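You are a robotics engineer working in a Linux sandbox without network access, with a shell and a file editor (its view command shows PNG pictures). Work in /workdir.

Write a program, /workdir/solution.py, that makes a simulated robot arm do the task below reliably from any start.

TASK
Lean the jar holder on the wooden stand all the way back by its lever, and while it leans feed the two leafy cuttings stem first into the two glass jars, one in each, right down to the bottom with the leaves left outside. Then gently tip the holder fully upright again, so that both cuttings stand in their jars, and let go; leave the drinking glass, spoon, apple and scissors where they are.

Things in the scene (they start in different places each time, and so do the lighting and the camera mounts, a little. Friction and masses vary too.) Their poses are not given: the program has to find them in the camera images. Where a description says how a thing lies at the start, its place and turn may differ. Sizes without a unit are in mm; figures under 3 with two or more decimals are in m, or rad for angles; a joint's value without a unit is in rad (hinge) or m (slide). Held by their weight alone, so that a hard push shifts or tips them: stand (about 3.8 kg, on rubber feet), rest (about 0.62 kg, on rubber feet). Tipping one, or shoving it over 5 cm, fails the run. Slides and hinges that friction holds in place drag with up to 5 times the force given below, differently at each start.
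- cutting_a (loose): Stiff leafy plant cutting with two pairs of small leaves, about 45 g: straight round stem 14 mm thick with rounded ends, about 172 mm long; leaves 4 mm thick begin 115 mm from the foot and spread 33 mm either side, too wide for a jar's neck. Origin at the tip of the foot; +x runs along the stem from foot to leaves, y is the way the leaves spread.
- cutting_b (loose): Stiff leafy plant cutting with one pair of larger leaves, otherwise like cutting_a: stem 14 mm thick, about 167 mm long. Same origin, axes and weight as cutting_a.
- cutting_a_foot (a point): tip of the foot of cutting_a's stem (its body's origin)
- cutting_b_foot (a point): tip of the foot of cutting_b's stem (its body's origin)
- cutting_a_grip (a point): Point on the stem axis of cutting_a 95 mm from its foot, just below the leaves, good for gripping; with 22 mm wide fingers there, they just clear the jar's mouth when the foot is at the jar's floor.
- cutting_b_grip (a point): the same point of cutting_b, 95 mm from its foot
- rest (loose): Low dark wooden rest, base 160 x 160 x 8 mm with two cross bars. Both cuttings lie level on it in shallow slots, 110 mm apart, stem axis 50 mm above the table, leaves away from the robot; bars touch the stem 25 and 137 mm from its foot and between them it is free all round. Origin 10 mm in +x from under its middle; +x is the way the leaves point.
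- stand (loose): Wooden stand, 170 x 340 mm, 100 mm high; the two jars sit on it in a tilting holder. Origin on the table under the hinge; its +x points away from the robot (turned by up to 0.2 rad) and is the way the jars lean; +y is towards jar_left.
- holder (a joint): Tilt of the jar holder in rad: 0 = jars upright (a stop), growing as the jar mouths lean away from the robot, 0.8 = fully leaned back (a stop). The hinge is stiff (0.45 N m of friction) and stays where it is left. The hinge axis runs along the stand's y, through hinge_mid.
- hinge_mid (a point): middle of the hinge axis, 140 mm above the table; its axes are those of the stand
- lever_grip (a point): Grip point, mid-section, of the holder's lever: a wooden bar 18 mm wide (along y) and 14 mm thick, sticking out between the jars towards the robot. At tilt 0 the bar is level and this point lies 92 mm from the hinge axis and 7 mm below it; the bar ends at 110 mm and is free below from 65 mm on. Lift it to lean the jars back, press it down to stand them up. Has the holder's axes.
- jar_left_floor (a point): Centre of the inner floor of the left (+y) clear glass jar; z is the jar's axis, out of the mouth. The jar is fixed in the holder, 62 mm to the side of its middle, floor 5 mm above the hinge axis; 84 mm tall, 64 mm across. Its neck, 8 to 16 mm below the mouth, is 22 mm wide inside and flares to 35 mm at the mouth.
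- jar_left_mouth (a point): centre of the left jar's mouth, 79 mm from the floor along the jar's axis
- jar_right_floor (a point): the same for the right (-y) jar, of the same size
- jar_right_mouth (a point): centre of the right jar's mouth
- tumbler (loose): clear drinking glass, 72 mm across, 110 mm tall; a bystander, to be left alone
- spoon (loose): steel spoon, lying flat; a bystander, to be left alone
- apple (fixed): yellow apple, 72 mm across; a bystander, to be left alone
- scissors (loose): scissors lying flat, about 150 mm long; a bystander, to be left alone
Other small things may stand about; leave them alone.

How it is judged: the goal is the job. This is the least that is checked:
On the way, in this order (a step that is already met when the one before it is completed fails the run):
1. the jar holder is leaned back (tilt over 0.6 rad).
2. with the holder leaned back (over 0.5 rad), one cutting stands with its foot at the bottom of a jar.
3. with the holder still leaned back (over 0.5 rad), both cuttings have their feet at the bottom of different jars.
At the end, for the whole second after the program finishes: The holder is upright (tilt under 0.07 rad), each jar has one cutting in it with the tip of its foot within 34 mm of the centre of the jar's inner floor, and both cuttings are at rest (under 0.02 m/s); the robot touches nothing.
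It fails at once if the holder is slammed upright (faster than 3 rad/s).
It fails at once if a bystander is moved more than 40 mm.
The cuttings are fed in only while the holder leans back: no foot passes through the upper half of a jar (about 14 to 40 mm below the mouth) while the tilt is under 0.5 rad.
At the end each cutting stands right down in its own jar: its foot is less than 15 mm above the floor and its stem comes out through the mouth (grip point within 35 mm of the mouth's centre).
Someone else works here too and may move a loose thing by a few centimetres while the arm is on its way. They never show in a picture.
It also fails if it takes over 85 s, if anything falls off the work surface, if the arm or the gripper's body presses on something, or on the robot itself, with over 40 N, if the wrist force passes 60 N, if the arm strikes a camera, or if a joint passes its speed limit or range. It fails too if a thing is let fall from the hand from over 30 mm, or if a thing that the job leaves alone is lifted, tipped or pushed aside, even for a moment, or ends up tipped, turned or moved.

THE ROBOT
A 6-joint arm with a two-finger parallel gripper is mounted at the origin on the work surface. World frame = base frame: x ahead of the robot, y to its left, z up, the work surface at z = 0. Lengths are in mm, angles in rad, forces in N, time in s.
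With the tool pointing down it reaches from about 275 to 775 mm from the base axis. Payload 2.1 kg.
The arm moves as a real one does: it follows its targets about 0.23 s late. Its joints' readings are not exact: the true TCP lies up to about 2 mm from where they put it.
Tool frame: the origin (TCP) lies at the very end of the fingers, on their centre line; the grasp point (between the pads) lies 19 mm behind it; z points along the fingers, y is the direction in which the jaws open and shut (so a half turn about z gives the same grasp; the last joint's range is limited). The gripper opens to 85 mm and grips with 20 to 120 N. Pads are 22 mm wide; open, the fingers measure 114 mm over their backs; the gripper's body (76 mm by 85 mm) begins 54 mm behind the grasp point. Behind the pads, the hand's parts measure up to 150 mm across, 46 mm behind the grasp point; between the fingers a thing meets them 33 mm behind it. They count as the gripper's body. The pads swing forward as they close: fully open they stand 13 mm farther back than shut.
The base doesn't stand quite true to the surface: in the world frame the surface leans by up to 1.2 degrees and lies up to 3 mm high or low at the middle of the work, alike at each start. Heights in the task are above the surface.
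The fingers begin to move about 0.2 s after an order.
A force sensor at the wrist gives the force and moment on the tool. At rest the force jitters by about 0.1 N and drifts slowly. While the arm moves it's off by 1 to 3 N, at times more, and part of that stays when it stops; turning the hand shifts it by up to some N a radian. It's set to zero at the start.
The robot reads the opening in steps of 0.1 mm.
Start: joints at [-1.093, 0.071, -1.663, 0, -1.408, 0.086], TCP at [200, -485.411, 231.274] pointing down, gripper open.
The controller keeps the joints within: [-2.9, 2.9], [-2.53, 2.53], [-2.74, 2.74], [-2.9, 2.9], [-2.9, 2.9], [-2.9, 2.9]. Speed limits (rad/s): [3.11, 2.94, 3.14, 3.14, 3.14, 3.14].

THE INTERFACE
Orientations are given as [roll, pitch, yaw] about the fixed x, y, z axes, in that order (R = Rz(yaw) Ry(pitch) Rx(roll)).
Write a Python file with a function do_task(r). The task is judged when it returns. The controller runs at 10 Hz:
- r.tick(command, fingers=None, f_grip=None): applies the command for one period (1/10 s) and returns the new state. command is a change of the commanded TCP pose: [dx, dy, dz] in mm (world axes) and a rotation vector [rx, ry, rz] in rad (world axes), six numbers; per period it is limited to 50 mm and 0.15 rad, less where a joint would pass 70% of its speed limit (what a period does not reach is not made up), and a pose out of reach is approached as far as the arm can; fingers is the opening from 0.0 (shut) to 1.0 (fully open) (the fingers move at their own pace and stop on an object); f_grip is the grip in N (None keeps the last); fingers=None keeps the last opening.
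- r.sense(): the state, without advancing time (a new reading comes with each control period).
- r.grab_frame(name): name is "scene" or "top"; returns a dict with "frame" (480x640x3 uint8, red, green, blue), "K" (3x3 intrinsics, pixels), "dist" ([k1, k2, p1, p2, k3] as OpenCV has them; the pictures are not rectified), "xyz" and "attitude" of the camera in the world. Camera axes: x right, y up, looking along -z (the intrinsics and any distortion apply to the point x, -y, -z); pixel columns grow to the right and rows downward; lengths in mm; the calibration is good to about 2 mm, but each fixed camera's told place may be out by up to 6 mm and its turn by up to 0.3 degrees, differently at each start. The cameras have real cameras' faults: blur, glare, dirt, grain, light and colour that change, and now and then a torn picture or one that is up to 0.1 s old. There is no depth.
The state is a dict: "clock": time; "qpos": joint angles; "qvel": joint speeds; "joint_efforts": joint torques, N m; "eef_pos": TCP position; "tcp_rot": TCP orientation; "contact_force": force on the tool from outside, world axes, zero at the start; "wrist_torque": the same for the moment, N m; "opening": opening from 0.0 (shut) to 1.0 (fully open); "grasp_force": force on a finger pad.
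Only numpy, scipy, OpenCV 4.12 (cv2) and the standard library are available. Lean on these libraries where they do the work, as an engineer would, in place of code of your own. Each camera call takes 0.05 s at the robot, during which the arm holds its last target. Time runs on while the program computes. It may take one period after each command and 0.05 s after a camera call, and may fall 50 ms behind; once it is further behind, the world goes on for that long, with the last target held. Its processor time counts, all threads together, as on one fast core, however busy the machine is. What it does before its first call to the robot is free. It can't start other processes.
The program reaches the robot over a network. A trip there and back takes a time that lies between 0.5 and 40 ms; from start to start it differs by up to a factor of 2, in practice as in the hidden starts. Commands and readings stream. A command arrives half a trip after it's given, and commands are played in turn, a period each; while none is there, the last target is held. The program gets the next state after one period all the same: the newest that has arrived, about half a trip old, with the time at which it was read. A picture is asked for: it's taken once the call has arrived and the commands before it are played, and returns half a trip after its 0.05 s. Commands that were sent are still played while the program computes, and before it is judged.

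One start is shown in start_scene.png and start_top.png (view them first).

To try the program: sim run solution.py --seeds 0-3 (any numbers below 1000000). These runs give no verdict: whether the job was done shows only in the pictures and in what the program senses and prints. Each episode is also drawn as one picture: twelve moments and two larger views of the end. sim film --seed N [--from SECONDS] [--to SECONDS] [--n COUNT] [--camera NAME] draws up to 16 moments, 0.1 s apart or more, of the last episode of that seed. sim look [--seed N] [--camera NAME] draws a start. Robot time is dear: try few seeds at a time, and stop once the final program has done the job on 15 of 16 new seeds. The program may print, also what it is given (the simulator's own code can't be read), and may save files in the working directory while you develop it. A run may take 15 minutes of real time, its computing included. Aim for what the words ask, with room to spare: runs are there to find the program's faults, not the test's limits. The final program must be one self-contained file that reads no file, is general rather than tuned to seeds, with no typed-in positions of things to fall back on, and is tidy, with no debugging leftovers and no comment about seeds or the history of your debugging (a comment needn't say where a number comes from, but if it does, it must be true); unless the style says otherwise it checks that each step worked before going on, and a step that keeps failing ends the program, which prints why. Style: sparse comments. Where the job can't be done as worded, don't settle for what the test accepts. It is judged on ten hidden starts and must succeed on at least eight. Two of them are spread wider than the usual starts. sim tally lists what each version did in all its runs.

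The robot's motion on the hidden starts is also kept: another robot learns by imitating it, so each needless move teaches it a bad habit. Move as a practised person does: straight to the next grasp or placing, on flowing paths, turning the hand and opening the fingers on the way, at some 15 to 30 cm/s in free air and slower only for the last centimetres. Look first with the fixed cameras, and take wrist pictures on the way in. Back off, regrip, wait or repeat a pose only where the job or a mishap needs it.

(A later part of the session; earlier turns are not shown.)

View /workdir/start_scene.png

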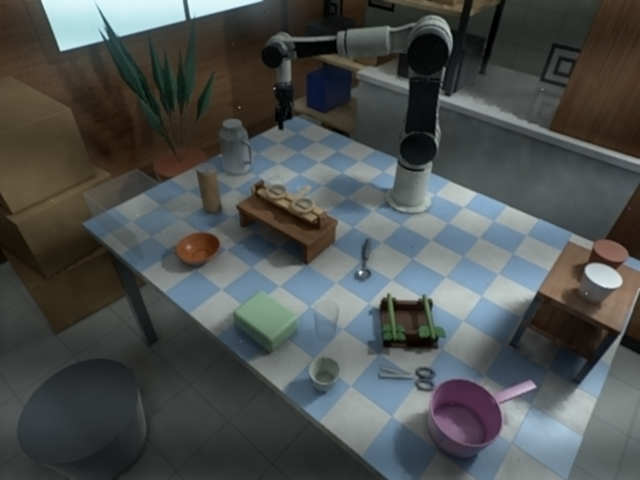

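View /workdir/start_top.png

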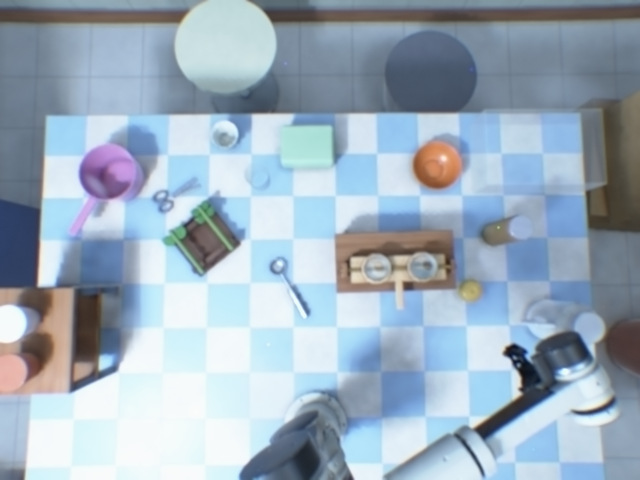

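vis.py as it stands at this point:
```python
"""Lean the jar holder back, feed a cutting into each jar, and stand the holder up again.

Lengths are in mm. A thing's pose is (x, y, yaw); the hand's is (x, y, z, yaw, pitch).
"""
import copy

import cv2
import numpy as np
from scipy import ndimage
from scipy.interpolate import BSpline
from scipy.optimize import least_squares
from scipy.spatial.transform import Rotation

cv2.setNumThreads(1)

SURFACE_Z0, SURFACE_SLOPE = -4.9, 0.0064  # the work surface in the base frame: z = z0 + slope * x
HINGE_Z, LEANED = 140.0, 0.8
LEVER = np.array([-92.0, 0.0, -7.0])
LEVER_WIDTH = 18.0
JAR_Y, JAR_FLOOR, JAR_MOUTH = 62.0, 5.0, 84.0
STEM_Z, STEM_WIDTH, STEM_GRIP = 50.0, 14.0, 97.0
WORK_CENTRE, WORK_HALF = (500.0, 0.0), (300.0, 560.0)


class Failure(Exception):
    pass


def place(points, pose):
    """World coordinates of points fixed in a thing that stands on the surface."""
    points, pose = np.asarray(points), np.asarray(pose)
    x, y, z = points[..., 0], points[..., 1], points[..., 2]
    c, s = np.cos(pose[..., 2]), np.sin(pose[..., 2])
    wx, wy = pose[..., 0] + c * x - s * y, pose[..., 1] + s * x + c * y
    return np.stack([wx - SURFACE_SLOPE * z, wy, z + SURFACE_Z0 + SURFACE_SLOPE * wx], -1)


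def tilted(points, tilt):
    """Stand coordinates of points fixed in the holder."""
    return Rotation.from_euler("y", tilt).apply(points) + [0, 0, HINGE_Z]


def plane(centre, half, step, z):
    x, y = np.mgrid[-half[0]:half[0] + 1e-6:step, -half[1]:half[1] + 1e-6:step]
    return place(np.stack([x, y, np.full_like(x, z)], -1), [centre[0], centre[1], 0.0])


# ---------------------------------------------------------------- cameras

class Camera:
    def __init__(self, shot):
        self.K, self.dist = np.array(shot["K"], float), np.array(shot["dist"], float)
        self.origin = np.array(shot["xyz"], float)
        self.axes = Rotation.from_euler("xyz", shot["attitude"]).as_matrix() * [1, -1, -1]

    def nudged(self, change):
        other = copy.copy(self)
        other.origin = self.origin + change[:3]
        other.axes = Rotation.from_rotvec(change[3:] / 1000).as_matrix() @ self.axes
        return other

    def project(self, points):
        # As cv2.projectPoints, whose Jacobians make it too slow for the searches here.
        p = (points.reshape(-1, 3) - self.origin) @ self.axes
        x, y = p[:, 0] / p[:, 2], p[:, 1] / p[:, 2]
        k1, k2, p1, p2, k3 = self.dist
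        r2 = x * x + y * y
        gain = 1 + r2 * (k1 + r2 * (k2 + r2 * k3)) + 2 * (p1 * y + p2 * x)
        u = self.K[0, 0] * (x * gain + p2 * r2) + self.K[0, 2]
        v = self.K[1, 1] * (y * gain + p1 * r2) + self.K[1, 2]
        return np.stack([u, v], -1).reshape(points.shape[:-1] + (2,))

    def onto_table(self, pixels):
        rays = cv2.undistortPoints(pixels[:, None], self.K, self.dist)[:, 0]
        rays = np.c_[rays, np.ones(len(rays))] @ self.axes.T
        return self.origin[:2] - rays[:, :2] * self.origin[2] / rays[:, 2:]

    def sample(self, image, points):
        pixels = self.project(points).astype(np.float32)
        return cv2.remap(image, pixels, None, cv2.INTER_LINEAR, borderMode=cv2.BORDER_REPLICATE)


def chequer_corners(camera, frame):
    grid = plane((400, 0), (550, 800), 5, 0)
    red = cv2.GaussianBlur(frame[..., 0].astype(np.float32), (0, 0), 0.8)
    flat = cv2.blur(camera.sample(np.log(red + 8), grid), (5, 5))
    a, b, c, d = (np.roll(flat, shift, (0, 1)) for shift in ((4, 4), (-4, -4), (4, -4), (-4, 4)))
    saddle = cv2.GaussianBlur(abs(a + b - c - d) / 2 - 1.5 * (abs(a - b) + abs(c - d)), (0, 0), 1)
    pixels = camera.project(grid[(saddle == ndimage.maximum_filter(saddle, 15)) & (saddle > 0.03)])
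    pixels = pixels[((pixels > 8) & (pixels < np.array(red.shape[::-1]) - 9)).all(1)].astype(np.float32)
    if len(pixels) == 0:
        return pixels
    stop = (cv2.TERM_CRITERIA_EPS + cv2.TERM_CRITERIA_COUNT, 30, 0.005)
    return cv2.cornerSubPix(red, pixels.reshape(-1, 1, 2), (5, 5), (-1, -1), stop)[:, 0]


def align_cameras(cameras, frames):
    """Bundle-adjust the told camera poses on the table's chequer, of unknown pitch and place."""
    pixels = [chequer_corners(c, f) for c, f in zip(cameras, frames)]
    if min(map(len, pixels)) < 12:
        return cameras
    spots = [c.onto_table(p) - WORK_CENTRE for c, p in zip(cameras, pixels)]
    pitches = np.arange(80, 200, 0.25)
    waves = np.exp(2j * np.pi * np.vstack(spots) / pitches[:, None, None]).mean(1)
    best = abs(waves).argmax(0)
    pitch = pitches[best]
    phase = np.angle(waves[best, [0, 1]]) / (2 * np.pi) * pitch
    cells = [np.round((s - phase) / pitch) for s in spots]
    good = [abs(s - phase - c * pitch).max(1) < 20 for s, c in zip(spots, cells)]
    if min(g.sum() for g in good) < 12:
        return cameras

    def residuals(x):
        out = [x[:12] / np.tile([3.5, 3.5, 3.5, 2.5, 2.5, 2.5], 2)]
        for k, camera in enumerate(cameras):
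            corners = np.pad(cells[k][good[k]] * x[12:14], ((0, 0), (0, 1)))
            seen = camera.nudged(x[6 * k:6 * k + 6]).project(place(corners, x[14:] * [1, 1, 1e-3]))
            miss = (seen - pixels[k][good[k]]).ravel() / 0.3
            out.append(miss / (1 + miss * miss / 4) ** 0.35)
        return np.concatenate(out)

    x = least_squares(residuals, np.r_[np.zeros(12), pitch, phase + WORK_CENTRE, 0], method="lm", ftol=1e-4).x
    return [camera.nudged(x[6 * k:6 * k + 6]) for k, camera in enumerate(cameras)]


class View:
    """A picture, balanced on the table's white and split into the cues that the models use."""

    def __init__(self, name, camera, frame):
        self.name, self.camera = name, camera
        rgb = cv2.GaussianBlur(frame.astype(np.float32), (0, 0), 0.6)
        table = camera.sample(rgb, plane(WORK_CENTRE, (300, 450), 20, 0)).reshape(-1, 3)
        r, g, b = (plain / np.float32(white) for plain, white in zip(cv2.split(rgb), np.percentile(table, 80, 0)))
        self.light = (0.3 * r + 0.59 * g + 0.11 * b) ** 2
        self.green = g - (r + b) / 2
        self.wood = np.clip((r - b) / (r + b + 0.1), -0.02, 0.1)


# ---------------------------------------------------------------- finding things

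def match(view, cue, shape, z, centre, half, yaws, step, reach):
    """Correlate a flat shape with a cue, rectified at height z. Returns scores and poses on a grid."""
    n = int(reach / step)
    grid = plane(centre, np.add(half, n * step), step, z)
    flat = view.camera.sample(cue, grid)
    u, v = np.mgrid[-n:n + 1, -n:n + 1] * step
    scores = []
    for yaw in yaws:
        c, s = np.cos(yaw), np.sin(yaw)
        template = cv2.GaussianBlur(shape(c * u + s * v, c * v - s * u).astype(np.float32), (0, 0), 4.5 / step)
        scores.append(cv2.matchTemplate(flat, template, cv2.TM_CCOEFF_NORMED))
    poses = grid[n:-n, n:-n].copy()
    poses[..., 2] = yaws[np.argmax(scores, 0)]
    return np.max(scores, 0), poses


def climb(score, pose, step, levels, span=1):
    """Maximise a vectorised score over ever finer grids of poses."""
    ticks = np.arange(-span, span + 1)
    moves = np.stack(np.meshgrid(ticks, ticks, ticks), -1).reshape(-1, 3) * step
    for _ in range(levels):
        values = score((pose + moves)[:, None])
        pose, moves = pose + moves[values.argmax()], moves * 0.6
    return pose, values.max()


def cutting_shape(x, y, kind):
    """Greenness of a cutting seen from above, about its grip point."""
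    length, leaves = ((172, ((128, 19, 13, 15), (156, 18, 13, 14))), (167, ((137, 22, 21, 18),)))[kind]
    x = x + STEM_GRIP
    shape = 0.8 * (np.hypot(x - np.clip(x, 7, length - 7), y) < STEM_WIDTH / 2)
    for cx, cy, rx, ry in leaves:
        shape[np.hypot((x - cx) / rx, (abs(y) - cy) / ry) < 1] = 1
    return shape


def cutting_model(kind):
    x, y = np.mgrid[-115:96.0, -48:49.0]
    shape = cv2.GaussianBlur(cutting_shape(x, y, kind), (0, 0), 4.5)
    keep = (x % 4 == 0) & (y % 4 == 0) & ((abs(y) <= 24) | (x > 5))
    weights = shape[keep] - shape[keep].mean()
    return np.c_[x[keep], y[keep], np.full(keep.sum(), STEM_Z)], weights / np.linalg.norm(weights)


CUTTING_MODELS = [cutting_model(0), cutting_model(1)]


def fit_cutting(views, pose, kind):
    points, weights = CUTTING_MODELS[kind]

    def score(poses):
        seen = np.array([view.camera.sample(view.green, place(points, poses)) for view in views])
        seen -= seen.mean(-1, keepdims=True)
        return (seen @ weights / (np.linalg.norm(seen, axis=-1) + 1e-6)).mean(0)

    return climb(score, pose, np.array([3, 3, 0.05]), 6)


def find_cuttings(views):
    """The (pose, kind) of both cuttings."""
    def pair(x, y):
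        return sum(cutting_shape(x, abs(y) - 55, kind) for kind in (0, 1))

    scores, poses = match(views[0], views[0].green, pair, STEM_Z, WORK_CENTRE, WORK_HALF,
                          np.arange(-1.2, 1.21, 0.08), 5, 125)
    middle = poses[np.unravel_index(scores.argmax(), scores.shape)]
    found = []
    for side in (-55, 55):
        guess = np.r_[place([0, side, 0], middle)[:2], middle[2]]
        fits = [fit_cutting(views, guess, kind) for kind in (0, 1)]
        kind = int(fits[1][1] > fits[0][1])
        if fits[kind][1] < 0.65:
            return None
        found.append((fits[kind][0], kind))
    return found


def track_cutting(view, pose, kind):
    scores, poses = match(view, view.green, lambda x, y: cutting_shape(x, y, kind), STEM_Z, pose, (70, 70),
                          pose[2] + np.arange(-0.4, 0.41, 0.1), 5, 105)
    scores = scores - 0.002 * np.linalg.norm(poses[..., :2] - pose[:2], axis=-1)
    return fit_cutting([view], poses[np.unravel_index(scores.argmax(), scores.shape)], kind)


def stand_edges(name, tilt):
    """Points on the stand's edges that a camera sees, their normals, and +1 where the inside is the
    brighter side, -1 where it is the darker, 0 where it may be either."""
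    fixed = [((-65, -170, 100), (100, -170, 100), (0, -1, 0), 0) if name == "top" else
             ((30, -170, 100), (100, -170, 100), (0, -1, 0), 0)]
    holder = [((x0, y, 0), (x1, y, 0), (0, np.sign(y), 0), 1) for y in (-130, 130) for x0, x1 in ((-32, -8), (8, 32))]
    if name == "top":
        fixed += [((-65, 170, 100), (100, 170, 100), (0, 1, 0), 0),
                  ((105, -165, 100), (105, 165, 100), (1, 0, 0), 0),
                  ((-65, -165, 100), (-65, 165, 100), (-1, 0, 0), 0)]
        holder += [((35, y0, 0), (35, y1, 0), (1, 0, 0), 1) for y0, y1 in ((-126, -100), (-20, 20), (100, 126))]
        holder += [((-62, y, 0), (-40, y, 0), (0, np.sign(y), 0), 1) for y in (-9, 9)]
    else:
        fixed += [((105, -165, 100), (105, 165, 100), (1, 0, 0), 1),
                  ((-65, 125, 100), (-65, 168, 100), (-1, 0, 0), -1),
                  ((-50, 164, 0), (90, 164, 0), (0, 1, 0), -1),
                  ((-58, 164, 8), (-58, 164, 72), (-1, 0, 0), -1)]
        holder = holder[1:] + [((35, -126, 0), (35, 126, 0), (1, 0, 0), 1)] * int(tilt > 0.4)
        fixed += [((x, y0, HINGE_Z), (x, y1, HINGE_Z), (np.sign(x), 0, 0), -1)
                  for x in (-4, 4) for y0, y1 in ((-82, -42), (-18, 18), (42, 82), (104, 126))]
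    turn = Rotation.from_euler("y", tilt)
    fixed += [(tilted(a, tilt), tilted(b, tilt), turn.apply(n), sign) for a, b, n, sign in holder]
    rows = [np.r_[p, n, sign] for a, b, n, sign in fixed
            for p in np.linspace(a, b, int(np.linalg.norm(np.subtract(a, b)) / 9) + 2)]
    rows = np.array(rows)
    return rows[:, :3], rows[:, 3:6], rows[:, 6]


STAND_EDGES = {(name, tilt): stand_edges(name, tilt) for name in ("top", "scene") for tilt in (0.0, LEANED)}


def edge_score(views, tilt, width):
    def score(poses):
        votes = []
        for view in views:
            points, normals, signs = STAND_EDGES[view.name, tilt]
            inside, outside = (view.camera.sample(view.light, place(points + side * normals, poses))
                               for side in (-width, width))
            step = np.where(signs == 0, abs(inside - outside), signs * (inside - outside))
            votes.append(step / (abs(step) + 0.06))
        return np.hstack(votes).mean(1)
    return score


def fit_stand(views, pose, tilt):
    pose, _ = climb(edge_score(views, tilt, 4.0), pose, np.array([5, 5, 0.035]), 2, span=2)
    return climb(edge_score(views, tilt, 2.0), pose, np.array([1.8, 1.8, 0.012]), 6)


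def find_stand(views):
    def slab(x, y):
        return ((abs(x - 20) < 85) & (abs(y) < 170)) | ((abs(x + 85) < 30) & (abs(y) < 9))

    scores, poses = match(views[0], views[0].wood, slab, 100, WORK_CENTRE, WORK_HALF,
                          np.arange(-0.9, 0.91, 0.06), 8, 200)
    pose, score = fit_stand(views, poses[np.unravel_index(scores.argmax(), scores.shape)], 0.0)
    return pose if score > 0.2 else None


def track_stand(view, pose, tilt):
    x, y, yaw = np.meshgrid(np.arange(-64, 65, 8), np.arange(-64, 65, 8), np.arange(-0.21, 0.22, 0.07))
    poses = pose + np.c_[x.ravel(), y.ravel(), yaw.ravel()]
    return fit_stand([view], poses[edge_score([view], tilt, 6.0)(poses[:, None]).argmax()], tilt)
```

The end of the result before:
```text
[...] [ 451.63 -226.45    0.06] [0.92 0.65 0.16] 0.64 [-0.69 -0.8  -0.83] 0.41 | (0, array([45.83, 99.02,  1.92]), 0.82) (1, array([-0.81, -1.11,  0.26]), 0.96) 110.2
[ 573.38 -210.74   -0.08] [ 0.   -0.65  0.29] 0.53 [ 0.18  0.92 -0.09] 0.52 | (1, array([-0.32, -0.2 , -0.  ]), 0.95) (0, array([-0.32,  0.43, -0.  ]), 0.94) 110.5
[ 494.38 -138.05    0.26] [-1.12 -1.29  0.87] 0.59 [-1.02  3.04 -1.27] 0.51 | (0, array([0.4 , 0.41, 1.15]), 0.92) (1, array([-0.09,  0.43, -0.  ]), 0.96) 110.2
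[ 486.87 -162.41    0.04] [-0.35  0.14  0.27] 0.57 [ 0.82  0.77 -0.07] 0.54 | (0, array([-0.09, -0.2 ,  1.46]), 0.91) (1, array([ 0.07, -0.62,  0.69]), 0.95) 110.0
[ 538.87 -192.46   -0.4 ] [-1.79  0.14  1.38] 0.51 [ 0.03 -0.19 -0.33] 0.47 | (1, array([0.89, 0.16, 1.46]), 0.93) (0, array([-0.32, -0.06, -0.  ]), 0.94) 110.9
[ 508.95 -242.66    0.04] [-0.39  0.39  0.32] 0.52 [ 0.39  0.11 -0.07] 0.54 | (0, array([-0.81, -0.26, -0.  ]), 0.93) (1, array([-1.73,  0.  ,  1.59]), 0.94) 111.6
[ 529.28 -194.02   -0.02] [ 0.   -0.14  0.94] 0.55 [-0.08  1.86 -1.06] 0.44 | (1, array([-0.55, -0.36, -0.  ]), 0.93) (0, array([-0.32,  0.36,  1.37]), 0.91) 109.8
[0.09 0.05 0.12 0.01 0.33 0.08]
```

```bash
cd /workdir; python3 - <<'E'
s=open('vis.py').read()
a=s.index('def find_cuttings');b=s.index('def stand_edges')
s=s[:a]+'''def fit_either_cutting(views, pose):
    return max((fit_cutting(views, pose, kind) + (kind,) for kind in (0, 1)), key=lambda fit: fit[1])


def find_cuttings(views):
    """The (pose, kind) of both cuttings, the right-hand one first."""
    def pair(x, y):
        return sum(cutting_shape(x, abs(y) - 55, kind) for kind in (0, 1))

    scores, poses = match(views[0], views[0].green, pair, STEM_Z, WORK_CENTRE, WORK_HALF,
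                          np.arange(-1.2, 1.21, 0.08), 5, 125)
    middle = poses[np.unravel_index(scores.argmax(), scores.shape)]
    fits = [fit_either_cutting(views, np.r_[place([0, side, 0], middle)[:2], middle[2]]) for side in (-55, 55)]
    return [(pose, kind) for pose, _, kind in fits] if min(fit[1] for fit in fits) > 0.7 else None


def search_cutting(view, pose, kind):
    """The (pose, kind) of the cutting that lies nearest to a pose."""
    scores, poses = match(view, view.green, lambda x, y: cutting_shape(x, y, kind), STEM_Z, pose, (100, 160),
                          pose[2] + np.arange(-0.5, 0.51, 0.1), 5, 105)
    peaks = poses[(scores == ndimage.maximum_filter(scores, 25)) & (scores > 0.75 * scores.max())]
    for peak in sorted(peaks, key=lambda p: np.linalg.norm(p[:2] - pose[:2]))[:3]:
        found, score, kind = fit_either_cutting([view], peak)
        if score > 0.78:
            return found, kind
    return None


'''+s[b:]
s=s.replace('def track_stand','def search_stand')
open('vis.py','w').write(s)
E
cat > mot.py <<'E'


# ---------------------------------------------------------------- the arm

DT = 0.1
CRUISE, ACCEL, TURN_RADIUS = 270.0, 550.0, 300.0  # a turn of 1 rad counts as TURN_RADIUS mm of path
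GRASP_DEPTH, FULL_OPENING = 19.0, 85.0


def attitude(yaw, pitch):
    """The hand's rotation: pitch 0 points down, more swings the fingers away from the robot."""
    return Rotation.from_euler("xyz", [np.pi, -pitch, yaw])


def hand_at(point, yaw, pitch, back=0.0):
    """The hand's pose with the grasp point on a point, drawn back along the fingers."""
    return np.r_[point + attitude(yaw, pitch).apply([0, 0, GRASP_DEPTH - back]), yaw, pitch]


class Path:
    """A smooth curve from the first pose to the last that rounds off those between."""

    def __init__(self, poses):
        degree = min(2, len(poses) - 1)
        knots = np.r_[[0] * degree, np.linspace(0, 1, len(poses) - degree + 1), [1] * degree]
        self.poses = BSpline(knots, np.array(poses), degree)(np.linspace(0, 1, 200))
        steps = np.diff(self.poses, axis=0) * [1, 1, 1, TURN_RADIUS, TURN_RADIUS]
        self.along = np.r_[0, np.cumsum(np.linalg.norm(steps, axis=1) + 1e-9)]
        self.length, self.done = self.along[-1], 0.0

    def at(self, distance):
        return np.array([np.interp(distance, self.along, column) for column in self.poses.T])


class Arm:
    def __init__(self, robot):
        self.robot, self.state = robot, robot.sense()
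        self.speed = 0.0
        self.take_measured_pose()

    def take_measured_pose(self):
        self.rotation = Rotation.from_euler("xyz", self.state["tcp_rot"])
        _, pitch, yaw = self.rotation.as_euler("xyz")
        self.pose = np.r_[self.state["eef_pos"], yaw, -pitch]

    @property
    def force(self):
        return np.array(self.state["contact_force"])

    @property
    def gap(self):
        return self.state["opening"] * FULL_OPENING

    @property
    def lag(self):
        return self.pose[:3] - self.state["eef_pos"]

    def step(self, pose, gap=None, grip=None):
        rotation = attitude(pose[3], pose[4])
        command = np.r_[pose[:3] - self.pose[:3], (rotation * self.rotation.inv()).as_rotvec()]
        self.state = self.robot.tick(command, None if gap is None else gap / FULL_OPENING, grip)
        self.pose, self.rotation = np.array(pose), rotation

    def follow(self, path, until=0.0, end_speed=0.0, gap=None, guard=12.0):
        """Run along a path until so many mm of it are left; False if the hand meets something."""
        base = self.force
        while path.length - path.done > until + 1e-6:
            left = path.length - path.done
            braking = np.sqrt(end_speed ** 2 + ACCEL * left) if left > 50 else end_speed + 3.0 * left + 12
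            self.speed = min(CRUISE, self.speed + ACCEL * DT, braking)
            path.done = min(path.length, path.done + self.speed * DT)
            self.step(path.at(path.done), gap)
            if np.linalg.norm(self.force - base) > guard:
                self.give_way()
                return False
            base += 0.1 * (self.force - base)
        if until == 0:
            self.speed = min(self.speed, end_speed)
        return True

    def give_way(self):
        self.speed = 0.0
        self.step(np.r_[self.pose[:3] - 1.2 * self.lag, self.pose[3:]])

    def settle(self, within):
        """Wait for the hand to catch up, and make up any motion that the controller cut off."""
        for _ in range(10):
            if np.linalg.norm(self.lag) < within:
                return
            self.step(self.pose)
        goal = self.pose
        self.take_measured_pose()
        self.follow(Path([self.pose, goal]))

    def release(self, gap):
        self.step(self.pose, gap)
        for _ in range(8):
            if self.gap > gap - 16:
                return
            self.step(self.pose)
        raise Failure("the fingers do not open")


def beyond(value, band):
    return value - np.clip(value, -band, band)


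# ---------------------------------------------------------------- the job

TRIES = 3
LEVER_GAP, STEM_GAP = 48.0, 42.0
LEVER_PITCH = 0.4
LOOK_AHEAD = 85.0
CARRY_Z = 250.0
HINGE_GRIP, LIGHT_GRIP = 100.0, 25.0


class Job:
    def __init__(self, robot):
        self.robot, self.arm = robot, Arm(robot)
        self.tilt = 0.0
        self.exit = []  # the poses by which the hand leaves its last place
        self.offset = np.zeros(3)  # from where the cameras see the stand to where the hand feels it
        self.survey()

    def survey(self):
        names = ("top", "scene")
        for _ in range(TRIES):
            shots = [self.robot.grab_frame(name) for name in names]
            frames = [shot["frame"] for shot in shots]
            self.cameras = dict(zip(names, align_cameras([Camera(shot) for shot in shots], frames)))
            views = [View(name, self.cameras[name], frame) for name, frame in zip(names, frames)]
            self.stand, self.cuttings = find_stand(views), find_cuttings(views)
            if self.stand is not None and self.cuttings is not None:
                return
        raise Failure("cannot find the stand" if self.stand is None else "cannot find both cuttings")

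    def look(self, name="scene"):
        return View(name, self.cameras[name], self.robot.grab_frame(name)["frame"])

    def stand_moved(self):
        view = self.look()
        pose, score = climb(edge_score([view], self.tilt, 2.0), self.stand, np.array([2.5, 2.5, 0.012]), 4)
        DBG('stand', pose - self.stand, score)
        if score > 0.25 and np.linalg.norm(pose[:2] - self.stand[:2]) < 4.5:
            return False
        self.arm.speed *= 0.5
        for _ in range(TRIES):
            pose, score = search_stand(self.look(), self.stand, self.tilt)
            DBG('stand search', pose - self.stand, score)
            if score > 0.25:
                self.stand = pose
                return True
        raise Failure("lost sight of the stand")

    def cutting_moved(self):
        pose, kind = self.cuttings[0]
        view = self.look()
        seen, score = fit_cutting([view], pose, kind)
        DBG('cutting', seen - pose, score)
        if score > 0.78 and np.linalg.norm(seen[:2] - pose[:2]) < 3:
            return False
        for _ in range(TRIES):
            found = search_cutting(view, pose, kind)
            DBG('cutting search', found and found[0] - pose)
            if found is not None:
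                self.cuttings = [found] + [(other + found[0] - pose, k) for other, k in self.cuttings[1:]]
                return True
            view = self.look()
        raise Failure("lost sight of a cutting")

    def in_holder(self, point, tilt):
        return place(tilted(point, tilt), self.stand) + self.offset

    def at_lever(self, tilt, pitch, back=0.0):
        return hand_at(self.in_holder(LEVER, tilt), self.stand[2], pitch - tilt, back)

    def at_jar(self, side, foot, back=0.0):
        """The hand's pose when the foot of its cutting is so far up the axis of a leaning jar."""
        grip = self.in_holder([0, side * JAR_Y, foot + STEM_GRIP], LEANED)
        return hand_at(grip, self.stand[2], np.pi / 2 - LEANED, back)

    def at_cutting(self, back=0.0):
        pose = self.cuttings[0][0]
        return hand_at(place([0, 0, STEM_Z], pose) + self.offset, pose[2], 0.0, back)

    def approach(self, way_in, moved, gap=None, end_speed=0.0):
        """Flow from the last place along way_in(), checking by camera that the goal is still there."""
        arm = self.arm
        path = Path([arm.pose] + self.exit + way_in())
        self.exit = []
        if not arm.follow(path, LOOK_AHEAD, end_speed, gap):
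            return False
        if moved():
            path = Path([arm.pose] + way_in()[-2:])
        return arm.follow(path, 0.0, end_speed, gap)

    def close_on(self, width, grip):
        """Shut the fingers, letting the hand centre itself on the thing; True if it has that width."""
        arm = self.arm
        arm.step(arm.pose, 0.0, 20.0)
        base, across = arm.force, arm.rotation.apply([0, 1, 0])
        held = 0
        for _ in range(20):
            push = beyond((arm.force - base) @ across, 1.0)
            held = held + 1 if arm.state["grasp_force"] > 5 else 0
            if arm.gap < width - 5 or (held >= 2 and abs(push) < 2):
                break
            shift = np.clip(0.05 * push, -1, 1) * across
            arm.step(arm.pose + np.r_[shift, 0, 0], grip=grip if held else None)
        arm.step(arm.pose, grip=grip)
        DBG('closed', arm.gap, arm.state["grasp_force"], arm.force - base)
        return abs(arm.gap - width) < 4

    def take_lever(self, pitch):
        arm = self.arm

        def way_in():
            return [self.at_lever(self.tilt, pitch, back) for back in (130, 50, 0)]

        for _ in range(TRIES):
            if self.approach(way_in, self.stand_moved, LEVER_GAP):
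                arm.settle(3)
                aim = arm.pose
                if self.close_on(LEVER_WIDTH, HINGE_GRIP):
                    self.offset += (arm.pose - aim)[:3]
                    DBG('offset', self.offset)
                    return
                arm.release(LEVER_GAP)
            self.exit = [self.at_lever(self.tilt, pitch, 130)]
        raise Failure("cannot get hold of the lever")

    def swing(self, goal, pitch):
        """Turn the held lever about the hinge up to its stop, yielding along the bar and sideways."""
        arm = self.arm
        way = np.sign(goal - self.tilt)
        tilt, rate, base = self.tilt, 0.0, arm.force
        give = arm.pose - self.at_lever(tilt, pitch)
        drag = []
        while True:
            left = way * (goal - tilt)
            axes = Rotation.from_euler("yz", [tilt, self.stand[2]])
            force = axes.inv().apply(arm.force - base)
            resist = -way * force[2]
            DBG('sw', tilt, force, axes.inv().apply(arm.state['wrist_torque']), give[:3], arm.gap)
            if left > 0.05:
                drag.append(resist)
            elif resist > np.median(drag[-4:]) + 6 or left < -0.07:
                break
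            if np.linalg.norm(force) > 45:
                raise Failure("the hinge is jammed")
            rate = min(0.55, rate + 0.12, max(0.08, 2.5 * left))
            tilt += way * rate * DT
            give[:3] += axes.apply(np.clip(0.03 * beyond(force, 2.5), -1, 1) * [1, 1, 0])
            arm.step(self.at_lever(tilt, pitch) + give)
        arm.step(self.at_lever(tilt - way * 0.02, pitch) + give, LEVER_GAP)
        arm.release(LEVER_GAP)
        self.tilt = goal
        self.exit = [self.at_lever(goal, pitch, 70)]

    def take_cutting(self):
        arm = self.arm

        def way_in():
            return [self.at_cutting(back) for back in (CARRY_Z - STEM_Z, 60, 0)]

        for _ in range(TRIES):
            if self.approach(way_in, self.cutting_moved, STEM_GAP):
                arm.settle(3)
                if self.close_on(STEM_WIDTH, LIGHT_GRIP):
                    self.exit = [self.at_cutting(back) for back in (50, CARRY_Z - STEM_Z)]
                    self.cuttings.pop(0)
                    return
                arm.release(STEM_GAP)
            self.exit = [self.at_cutting(130)]
        raise Failure("cannot get hold of a cutting")

    def slide_in(self, side):
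        """Slide the cutting down the jar's axis until it stops. Returns the height of its foot."""
        arm = self.arm
        axes = Rotation.from_euler("yz", [LEANED, self.stand[2]])
        foot, base, give = JAR_MOUTH + 12, arm.force, np.zeros(5)
        while foot > JAR_FLOOR - 7:
            force = axes.inv().apply(arm.force - base)
            DBG('in', foot, force, axes.inv().apply(arm.lag), give[:3], arm.gap)
            if force[2] > (3.5 if foot < JAR_FLOOR + 8 else 8):
                break
            if foot > JAR_FLOOR + 12 and np.linalg.norm(force) < 3:
                base += 0.3 * (arm.force - base)
            foot -= DT * np.interp(foot, [9, 30, 52, 66], [10, 75, 75, 40])
            give[:3] += axes.apply(np.clip(0.15 * beyond(force, 2.0), -1.5, 1.5) * [1, 1, 0])
            arm.step(self.at_jar(side, foot) + give)
        foot -= axes.inv().apply(arm.lag)[2]
        arm.give_way()
        DBG('foot', foot)
        return foot

    def feed(self, side):
        arm = self.arm

        def way_in():
            return [self.at_jar(side, JAR_MOUTH + 60, 30), self.at_jar(side, JAR_MOUTH + 40),
                    self.at_jar(side, JAR_MOUTH + 12)]

        for _ in range(TRIES):
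            if self.approach(way_in, self.stand_moved, end_speed=30.0) and self.slide_in(side) < JAR_FLOOR + 8:
                arm.release(STEM_GAP)
                self.exit = [self.at_jar(side, JAR_FLOOR + 5, 45), self.at_jar(side, JAR_FLOOR + 15, 100)]
                return
            self.exit = [self.at_jar(side, JAR_MOUTH + 70)]
        raise Failure("cannot feed a cutting to the bottom of its jar")

    def run(self):
        self.take_lever(LEVER_PITCH)
        self.swing(LEANED, LEVER_PITCH)
        for side in (-1, 1):
            self.take_cutting()
            self.feed(side)
        self.take_lever(LEVER_PITCH)
        self.swing(0.0, LEVER_PITCH)
        self.arm.follow(Path([self.arm.pose] + self.exit))
        self.arm.settle(3)


def do_task(r):
    try:
        Job(r).run()
    except Failure as failure:
        print("Stopped:", failure)
E
cat > devtail.py <<'E'

import pickle
LOG=[];FR=[];ST=[]
def DBG(*a): LOG.append((ST[-1][0]['clock'] if ST else 0,)+tuple(np.array(x).copy() if isinstance(x,np.ndarray) else x for x in a))
class Px:
    def __init__(s,r): s.r=r
    def sense(s): return s.r.sense()
    def tick(s,c,f=None,g=None):
        x=s.r.tick(c,f,g);ST.append((x,c,f,g));return x
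    def grab_frame(s,n):
        x=s.r.grab_frame(n);FR.append((ST[-1][0]['clock'] if ST else 0,n,x));return x
_do=do_task
def do_task(r):
    p=Px(r)
    try: _do(p)
    finally:
        p.grab_frame('top');p.grab_frame('scene')
        key=int(FR[0][2]['xyz'][0]*1000)
        pickle.dump((LOG,FR,ST),open('/workdir/d/run_%d.pkl'%key,'wb'))
        np.set_printoptions(precision=2,suppress=True,linewidth=200);print('key',key)
        for l in LOG:
            if l[1] not in('sw','in'): print('%.1f'%l[0],*[round(float(x),2) if isinstance(x,(float,np.floating)) else x for x in l[1:]])
E
cat > show.py <<'E'
import pickle,sys,numpy as np
np.set_printoptions(precision=2,suppress=True,linewidth=200)
LOG,FR,ST=pickle.load(open('d/run_%s.pkl'%sys.argv[1],'rb'))
for l in LOG:
    if l[1] in sys.argv[2:]: print('%.1f'%l[0],*[round(float(x),3) if isinstance(x,(float,np.floating)) else x for x in l[1:]])
if 'st' in sys.argv:
  for s,c,f,g in ST:
    if float(sys.argv[-2])<=s['clock']<=float(sys.argv[-1]): print('%.2f'%s['clock'],c[:3],s['eef_pos'],s['contact_force'],round(s['opening']*85,1),round(s['grasp_force']),f and round(f*85),g,s['qpos'][3:])
E
cat vis.py mot.py devtail.py > dev.py; sim run dev.py --seeds 1
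```

```text
seed 1: ran (39.58 s, 0.29 s of it while the program computed)
  peaks (forces smoothed over 0.04 s; joint_speed as a share of its limit): {'wrist_N': 33.96, 'joint_speed': 0.41}
  printed:
    key 431042
    3.1 stand [0. 0. 0.] 0.64
    4.9 closed 16.72 97.16 [-6.59 -4.71  5.13]
    4.9 offset [ 0.02 -0.1   0.  ]
    10.6 cutting [-0.49 -0.49  0.  ] 0.94
    12.5 closed 12.99 24.3 [0.08 0.13 1.89]
    15.2 stand [ 2.86  2.56 -0.01] 0.45
    18.2 foot 9.44
    21.5 cutting [-0.26  0.26  0.01] 0.93
    23.4 closed 12.99 24.3 [ 0.21 -0.2   2.09]
    25.9 stand [ 4.    2.86 -0.01] 0.41
    25.9 stand search [ 3.09  3.89 -0.01] 0.42
    29.2 foot 5.29
    31.6 stand [ 0.  -1.9  0. ] 0.4
    34.0 closed 16.08 98.28 [ 1.65 -1.7   6.24]
    34.0 offset [ 0.49 -2.37  0.  ]
seed 1 drawn, picture: /workdir/pics/film_14_1.png
1 run
```

```bash
cd /workdir; python3 show.py 431042 sw in; python3 show.py 431042 st 3.8 5.2;python3 show.py 431042 st 8 9.5
```

View /workdir/pics/film_14_1.png

```text
4.9 sw 0.0 [0. 0. 0.] [-0.43  1.   -0.25] [0. 0. 0.] 16.72
5.0 sw 0.012 [ 0.   -0.08 -0.42] [-0.45  1.   -0.26] [0. 0. 0.] 16.72
5.1 sw 0.036 [ 7.4  -0.25 -8.67] [-0.49  0.43 -0.18] [0. 0. 0.] 16.614
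5.2 sw 0.072 [ 11.09  -1.2  -10.9 ] [-0.68 -0.04 -0.28] [ 0.14  0.03 -0.01] 16.614
5.3 sw 0.12 [  9.42  -2.55 -10.28] [-0.84  0.19 -0.45] [ 0.39  0.09 -0.02] 16.614
5.4 sw 0.175 [  8.36  -3.69 -10.72] [-0.98  0.41 -0.6 ] [ 0.6   0.13 -0.05] 16.614
5.5 sw 0.23 [ 4.98 -4.22 -8.75] [-1.11  0.77 -0.72] [ 0.77  0.13 -0.08] 16.614
5.6 sw 0.285 [ 1.51 -3.55 -8.53] [-1.12  1.15 -0.78] [ 0.86  0.09 -0.1 ] 16.614
5.7 sw 0.34 [-1.22 -3.25 -8.49] [-1.    1.41 -0.73] [ 0.86  0.06 -0.1 ] 16.614
5.8 sw 0.395 [-2.61 -2.26 -7.67] [-0.84  1.57 -0.64] [ 0.87  0.04 -0.1 ] 16.614
5.9 sw 0.45 [-3.21 -1.06 -7.32] [-0.69  1.66 -0.51] [ 0.86  0.04 -0.1 ] 16.614
6.0 sw 0.505 [-3.05 -0.12 -6.46] [-0.56  1.72 -0.42] [ 0.84  0.04 -0.09] 16.614
6.1 sw 0.56 [-2.8   0.54 -6.11] [-0.44  1.75 -0.35] [ 0.83  0.03 -0.08] 16.614
6.2 sw 0.615 [-3.2   1.24 -5.44] [-0.36  1.76 -0.28] [ 0.82  0.03 -0.07] 16.614
6.3 sw 0.661 [-2.43  0.94 -6.78] [-0.29  1.79 -0.21] [ 0.81  0.03 -0.06] 16.614
6.4 sw 0.696 [-3.96  1.71 -5.05] [-0.23  1.95 -0.14] [ 0.81  0.03 -0.06] 16.614
6.5 sw 0.722 [-5.57  1.33 -4.89] [-0.15  2.11 -0.09] [ 0.77  0.02 -0.03] 16.614
6.6 sw 0.741 [-5.19  1.92 -4.75] [-0.16  2.1  -0.05] [0.71 0.01 0.03] 16.614
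6.7 sw 0.756 [-5.03  0.62 -4.56] [-0.18  1.97 -0.04] [ 0.65 -0.01  0.08] 16.614
6.8 sw 0.767 [-2.05  1.2  -4.88] [-0.22  1.78 -0.04] [ 0.59 -0.02  0.13] 16.614
6.9 sw 0.775 [-0.03  1.16 -6.68] [-0.3   1.1  -0.07] [ 0.59 -0.02  0.13] 16.614
7.0 sw 0.783 [ 2.21  0.43 -5.29] [-0.31  0.53 -0.06] [ 0.59 -0.02  0.13] 16.614
7.1 sw 0.791 [ 3.62  0.85 -5.06] [-0.34  0.06 -0.07] [ 0.59 -0.02  0.13] 16.614
7.2 sw 0.799 [ 5.44  0.38 -4.55] [-0.35 -0.29 -0.08] [ 0.62 -0.01  0.11] 16.614
7.3 sw 0.807 [ 5.72 -0.26 -4.11] [-0.37 -0.55 -0.07] [0.68 0.   0.05] 16.614
7.4 sw 0.815 [ 6.23 -0.1  -3.73] [-0.36 -0.76 -0.06] [ 0.74  0.02 -0.02] 16.614
7.5 sw 0.823 [ 5.89  0.14 -2.98] [-0.35 -0.92 -0.06] [ 0.82  0.03 -0.1 ] 16.614
7.6 sw 0.831 [ 9.19 -0.43 -6.38] [-0.69 -0.46 -0.  ] [ 0.88  0.05 -0.18] 16.614
7.7 sw 0.839 [ 7.53 -0.33 -4.59] [-0.65 -0.52  0.02] [ 1.02  0.07 -0.33] 16.614
7.8 sw 0.847 [ 6.68 -0.1  -3.99] [-0.6  -0.62  0.04] [ 1.12  0.1  -0.44] 16.614
7.9 sw 0.855 [ 6.21 -0.24 -3.83] [-0.57 -0.67  0.06] [ 1.2   0.11 -0.53] 16.614
8.0 sw 0.863 [ 5.39  0.29 -2.67] [-0.54 -0.75  0.07] [ 1.27  0.13 -0.62] 16.614
8.1 sw 0.871 [ 6.39 -0.01 -4.84] [-0.37 -0.36 -0.28] [ 1.32  0.14 -0.68] 16.614
15.9 in 96.0 [0. 0. 0.] [  3.06  -0.24 -11.67] [0. 0. 0.] 12.993
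16.0 in 92.0 [-0.08 -0.14  0.19] [ 1.56 -0.21 -9.63] [0. 0. 0.] 12.993
16.1 in 88.0 [-0.01 -0.41 -0.  ] [  1.11  -0.14 -10.37] [0. 0. 0.] 12.993
16.2 in 84.0 [-0.33  0.86  0.23] [  0.63  -0.18 -10.48] [0. 0. 0.] 12.993
16.3 in 80.0 [0.36 0.2  0.15] [  0.31  -0.15 -10.25] [0. 0. 0.] 12.993
16.4 in 76.0 [ 0.04 -0.1   0.52] [  0.22  -0.08 -10.18] [0. 0. 0.] 12.993
16.5 in 72.0 [-0.34 -0.2  -0.26] [  0.18  -0.02 -10.13] [0. 0. 0.] 12.993
16.6 in 68.0 [ 0.12  0.02 -0.11] [  0.16  -0.   -10.12] [0. 0. 0.] 12.993
16.7 in 64.0 [-0.2  -0.01  0.6 ] [  0.13   0.01 -10.08] [0. 0. 0.] 12.993
16.8 in 59.5 [ 0.16  0.21 -0.14] [  0.11   0.01 -10.55] [0. 0. 0.] 12.993
16.9 in 53.875 [ 0.06 -0.16  0.29] [  0.1    0.01 -12.07] [0. 0. 0.] 12.993
17.0 in 46.844 [-0.7  -0.08  0.31] [  0.09  -0.01 -14.57] [0. 0. 0.] 12.993
17.1 in 39.344 [ 0.34 -0.18 -0.38] [  0.09  -0.01 -16.71] [0. 0. 0.] 12.993
17.2 in 31.844 [0.48 0.45 0.06] [  0.1   -0.01 -17.83] [0. 0. 0.] 12.993
17.3 in 24.344 [ 0.36 -0.53  0.13] [  0.14   0.01 -18.33] [0. 0. 0.] 12.993
17.4 in 18.594 [ 0.4  -0.01 -0.92] [  0.17   0.07 -16.85] [0. 0. 0.] 12.993
17.5 in 14.625 [0.27 0.08 0.29] [  0.17   0.1  -13.75] [0. 0. 0.] 12.993
17.6 in 11.884 [-0.04  0.25  0.13] [  0.17   0.11 -10.47] [0. 0. 0.] 12.993
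17.7 in 9.991 [-0.69  0.29 -0.08] [ 0.14  0.1  -7.69] [0. 0. 0.] 12.993
17.8 in 8.684 [-0.14  0.29  0.29] [ 0.1   0.1  -5.53] [0. 0. 0.] 12.993
17.9 in 7.684 [-0.25  0.15  0.86] [ 0.06  0.04 -4.03] [0. 0. 0.] 12.993
18.0 in 6.684 [-0.15  0.17  0.07] [ 0.03 -0.   -3.25] [0. 0. 0.] 12.993
18.1 in 5.684 [-0.11  0.42  5.13] [ 0.21  0.16 -3.76] [0. 0. 0.] 12.993
26.5 in 96.0 [0. 0. 0.] [  8.29  -6.07 -16.6 ] [0. 0. 0.] 12.993
26.6 in 92.0 [ 0.26  0.47 -0.21] [  4.2   -2.27 -13.57] [0. 0. 0.] 12.993
26.7 in 88.0 [-0.49  0.49  0.18] [  1.91  -0.86 -11.5 ] [0. 0. 0.] 12.993
26.8 in 84.0 [-0.66  0.49  0.2 ] [  1.09  -0.55 -10.97] [0. 0. 0.] 12.993
26.9 in 80.0 [-0.5   0.51  1.21] [  0.74  -0.45 -10.81] [0. 0. 0.] 12.993
27.0 in 76.0 [0.13 0.54 0.42] [  0.46  -0.35 -10.54] [0. 0. 0.] 12.993
27.1 in 72.0 [-0.39 -0.37  0.1 ] [  0.27  -0.23 -10.3 ] [0. 0. 0.] 12.993
27.2 in 68.0 [ 0.42  0.12 -0.07] [  0.18  -0.14 -10.18] [0. 0. 0.] 12.993
27.3 in 64.0 [ 0.26 -0.14  0.13] [  0.16  -0.07 -10.15] [0. 0. 0.] 12.993
27.4 in 59.5 [0.16 0.1  0.24] [  0.12  -0.05 -10.58] [0. 0. 0.] 12.993
27.5 in 53.875 [-0.16 -0.34  0.06] [  0.11  -0.01 -12.09] [0. 0. 0.] 12.993
27.6 in 46.844 [0.22 0.06 0.38] [  0.11  -0.01 -14.59] [0. 0. 0.] 12.993
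27.7 in 39.344 [ 0.37  0.3  -0.18] [  0.09  -0.01 -16.69] [0. 0. 0.] 12.993
27.8 in 31.844 [-0.92  0.22 -0.08] [  0.1   -0.01 -17.82] [0. 0. 0.] 12.993
27.9 in 24.344 [-0.42 -0.11 -0.15] [  0.13  -0.   -18.33] [0. 0. 0.] 12.993
28.0 in 18.594 [0.55 0.5  0.04] [  0.16  -0.   -16.87] [0. 0. 0.] 12.993
28.1 in 14.625 [ 0.18 -0.    0.43] [  0.16   0.02 -13.78] [0. 0. 0.] 12.993
28.2 in 11.884 [0.22 0.01 0.44] [  0.16   0.04 -10.5 ] [0. 0. 0.] 12.993
28.3 in 9.991 [ 0.31 -0.68 -0.  ] [ 0.15  0.04 -7.74] [0. 0. 0.] 12.993
28.4 in 8.684 [-0.03 -0.67 -0.36] [ 0.1   0.05 -5.58] [0. 0. 0.] 12.993
28.5 in 7.684 [ 0.01 -0.32  0.23] [ 0.05  0.03 -4.03] [0. 0. 0.] 12.993
28.6 in 6.684 [ 0.33 -0.38 -0.41] [ 0.02  0.01 -3.22] [0. 0. 0.] 12.993
28.7 in 5.684 [-0.05 -0.09 -0.4 ] [ 0.01  0.01 -2.84] [0. 0. 0.] 12.993
28.8 in 4.684 [ 0.35 -0.08 -0.08] [ 0.02 -0.   -2.68] [0. 0. 0.] 12.993
28.9 in 3.684 [-0.01 -0.1  -0.08] [ 0.03  0.02 -2.6 ] [0. 0. 0.] 12.993
29.0 in 2.684 [0.34 0.26 2.04] [ 0.06  0.06 -2.76] [0. 0. 0.] 12.993
29.1 in 1.684 [0.4  0.55 4.61] [ 0.28  0.18 -3.61] [0. 0. 0.] 12.993
34.0 sw 0.8 [0. 0. 0.] [-0.35 -0.1   0.06] [0. 0. 0.] 16.081
34.1 sw 0.788 [-0.08  0.58 -0.07] [-0.28 -0.09  0.08] [0. 0. 0.] 16.081
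34.2 sw 0.764 [-4.55  1.6   4.26] [-0.1   0.38  0.15] [0. 0. 0.] 16.081
34.3 sw 0.728 [-7.55  1.78  4.89] [-0.    0.78  0.15] [-0.04 -0.01  0.04] 16.081
34.4 sw 0.68 [-8.55  2.64  5.25] [0.06 0.94 0.16] [-0.15 -0.03  0.14] 16.081
34.5 sw 0.625 [-8.72  3.06  6.67] [0.11 1.03 0.16] [-0.29 -0.06  0.26] 16.081
34.6 sw 0.57 [-9.02  2.91  6.36] [0.15 0.96 0.15] [-0.44 -0.07  0.37] 16.081
34.7 sw 0.515 [-7.57  2.01  5.07] [0.14 0.75 0.11] [-0.61 -0.09  0.47] 16.081
34.8 sw 0.46 [-6.08  2.64  4.69] [0.11 0.58 0.09] [-0.74 -0.12  0.55] 16.081
34.9 sw 0.405 [-5.22  1.69  4.97] [0.07 0.48 0.08] [-0.83 -0.13  0.59] 16.081
35.0 sw 0.35 [-6.37  1.19  4.56] [0.05 0.44 0.06] [-0.91 -0.15  0.63] 16.081
35.1 sw 0.295 [-5.8   1.43  5.66] [0.   0.43 0.05] [-1.01 -0.17  0.67] 16.081
35.2 sw 0.24 [-6.75  1.06  5.08] [-0.05  0.45  0.01] [-1.11 -0.19  0.7 ] 16.081
35.3 sw 0.185 [-6.27  0.69  5.88] [-0.13  0.44 -0.03] [-1.23 -0.21  0.73] 16.081
35.4 sw 0.139 [-6.17  1.63  6.53] [-0.22  0.43 -0.07] [-1.34 -0.23  0.75] 16.081
35.5 sw 0.104 [-6.03 -0.66  6.43] [-0.24  0.24 -0.05] [-1.44 -0.26  0.76] 16.081
35.6 sw 0.078 [-4.71 -0.09  5.55] [-0.2  -0.   -0.01] [-1.55 -0.28  0.77] 16.081
35.7 sw 0.059 [-3.27  0.07  5.22] [-0.12 -0.2   0.03] [-1.61 -0.29  0.78] 16.081
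35.8 sw 0.044 [-2.18  1.33  4.65] [-0.03 -0.36  0.08] [-1.63 -0.3   0.78] 16.081
35.9 sw 0.033 [-2.24  1.84  4.88] [ 0.06 -0.46  0.11] [-1.63 -0.3   0.78] 16.081
36.0 sw 0.025 [-2.36  1.96  4.21] [ 0.11 -0.52  0.15] [-1.63 -0.3   0.78] 16.081
36.1 sw 0.017 [-2.01  1.82  4.36] [ 0.15 -0.53  0.17] [-1.63 -0.3   0.78] 16.081
36.2 sw 0.009 [-1.87  2.01  4.18] [ 0.17 -0.54  0.18] [-1.63 -0.3   0.78] 16.081
36.3 sw 0.001 [-2.09  2.21  4.66] [ 0.19 -0.54  0.18] [-1.63 -0.3   0.78] 16.081
36.4 sw -0.007 [-2.26  1.93  5.05] [ 0.19 -0.53  0.18] [-1.63 -0.3   0.78] 16.081
36.5 sw -0.015 [-2.62  2.19  5.16] [ 0.21 -0.53  0.18] [-1.63 -0.3   0.78] 16.081
36.6 sw -0.023 [-11.22   5.31  18.2 ] [0.63 0.19 0.33] [-1.64 -0.3   0.78] 16.081
3.82 [ 1.37  0.3  -3.31] [ 525.89 -121.21  131.04] [ 0.6   2.01 -0.04] 48.0 0 48 None [ 0.24 -0.83 -0.59]
3.92 [ 0.96  0.21 -2.32] [ 528.41 -120.72  124.93] [-0.7   2.37 -0.17] 48.0 0 48 None [ 0.24 -0.81 -0.6 ]
4.02 [ 0.67  0.15 -1.62] [ 530.55 -120.44  120.95] [-0.3   2.13  0.18] 48.0 0 48 None [ 0.24 -0.8  -0.6 ]
4.12 [ 0.04  0.01 -0.1 ] [ 531.97 -120.21  117.97] [0.19 2.01 0.74] 48.0 0 48 None [ 0.24 -0.8  -0.6 ]
4.22 [0. 0. 0.] [ 532.82 -120.01  115.94] [-0.06  1.7   0.55] 48.0 0 None None [ 0.24 -0.79 -0.6 ]
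4.32 [0. 0. 0.] [ 533.25 -119.93  114.93] [0.07 1.93 0.54] 48.0 0 0.0 20.0 [ 0.24 -0.79 -0.6 ]
4.42 [0. 0. 0.] [ 533.52 -119.9   114.59] [-0.02  1.94  0.74] 48.0 0 None None [ 0.24 -0.79 -0.6 ]
4.52 [0. 0. 0.] [ 533.63 -119.88  114.43] [0.05 2.01 0.45] 38.6 0 None None [ 0.24 -0.79 -0.6 ]
4.62 [0. 0. 0.] [ 533.64 -119.86  114.26] [-0.08  1.95  0.42] 23.6 0 None None [ 0.24 -0.79 -0.6 ]
4.72 [0. 0. 0.] [ 533.82 -120.31  114.36] [-3.58 -1.88  2.94] 17.6 24 None None [ 0.24 -0.79 -0.6 ]
4.82 [ 0.02 -0.1   0.  ] [ 533.79 -120.3   114.39] [-6.63 -2.56  5.74] 16.7 97 None 100.0 [ 0.24 -0.79 -0.6 ]
4.92 [0. 0. 0.] [ 533.79 -120.31  114.38] [-6.52 -2.78  5.67] 16.7 97 None 100.0 [ 0.24 -0.79 -0.6 ]
5.02 [-0.29 -0.06  1.02] [ 533.79 -120.31  114.38] [-6.51 -2.86  5.25] 16.7 97 None None [ 0.24 -0.79 -0.6 ]
5.12 [-0.54 -0.11  2.04] [ 533.7  -120.32  114.44] [ 0.46 -1.52 -3.26] 16.6 97 None None [ 0.24 -0.79 -0.6 ]
8.02 [0.44 0.1  0.51] [ 544.15 -118.02  185.09] [-5.14 -2.18 -0.16] 16.6 98 None None [-0.12 -1.78 -0.28]
8.12 [0.43 0.09 0.52] [ 544.72 -117.89  185.59] [-6.12 -2.7  -2.34] 16.6 98 None None [-0.12 -1.79 -0.28]
8.22 [-0.93 -0.2  -1.48] [ 544.75 -117.86  185.74] [-5.55 -2.73 -3.61] 16.6 98 48 None [-0.12 -1.8  -0.28]
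8.32 [0. 0. 0.] [ 544.64 -117.91  185.72] [-7.54 -3.4   0.17] 16.6 98 48 None [-0.12 -1.8  -0.28]
8.42 [0. 0. 0.] [ 545.27 -117.54  185.18] [ 1.04  2.44 -0.44] 26.2 0 None None [-0.12 -1.79 -0.28]
8.52 [0. 0. 0.] [ 545.07 -117.36  185.6 ] [ 0.51  2.28 -0.55] 41.0 0 None None [-0.12 -1.79 -0.28]
8.62 [1.83 0.72 4.95] [ 545.   -117.23  185.76] [ 0.7   2.26 -0.93] 48.0 0 42 None [-0.12 -1.79 -0.28]
8.72 [3.25 3.23 9.37] [ 545.08 -117.08  186.17] [ 0.54  2.16 -1.33] 48.0 0 42 None [-0.12 -1.79 -0.28]
8.82 [ 3.5  8.8 11.7] [ 546.08 -116.44  189.47] [ 0.77  1.43 -1.27] 42.2 0 42 None [-0.12 -1.79 -0.27]
8.92 [ 2.33 16.   10.82] [ 548.73 -113.51  196.83] [-0.21  2.07 -1.62] 42.0 0 42 None [-0.11 -1.8  -0.27]
9.02 [ 0.57 22.2   8.11] [ 551.85 -105.98  206.38] [ 0.64  0.99 -1.73] 42.0 0 42 None [-0.1  -1.8  -0.25]
9.12 [-0.84 23.16  4.72] [554.44 -92.71 216.84] [ 0.67  1.61 -0.12] 42.0 0 42 None [-0.09 -1.81 -0.22]
9.22 [-1.69 23.51  2.62] [556.01 -74.62 225.76] [1.59 1.8  0.37] 42.0 0 42 None [-0.07 -1.8  -0.18]
9.32 [-2.26 23.64  1.19] [556.07 -53.56 232.19] [ 1.25  1.87 -0.99] 42.0 0 42 None [-0.04 -1.78 -0.13]
9.42 [-2.66 23.69  0.16] [555.1  -31.08 236.43] [ 0.49  2.47 -0.85] 42.0 0 42 None [-0.02 -1.76 -0.07]
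```

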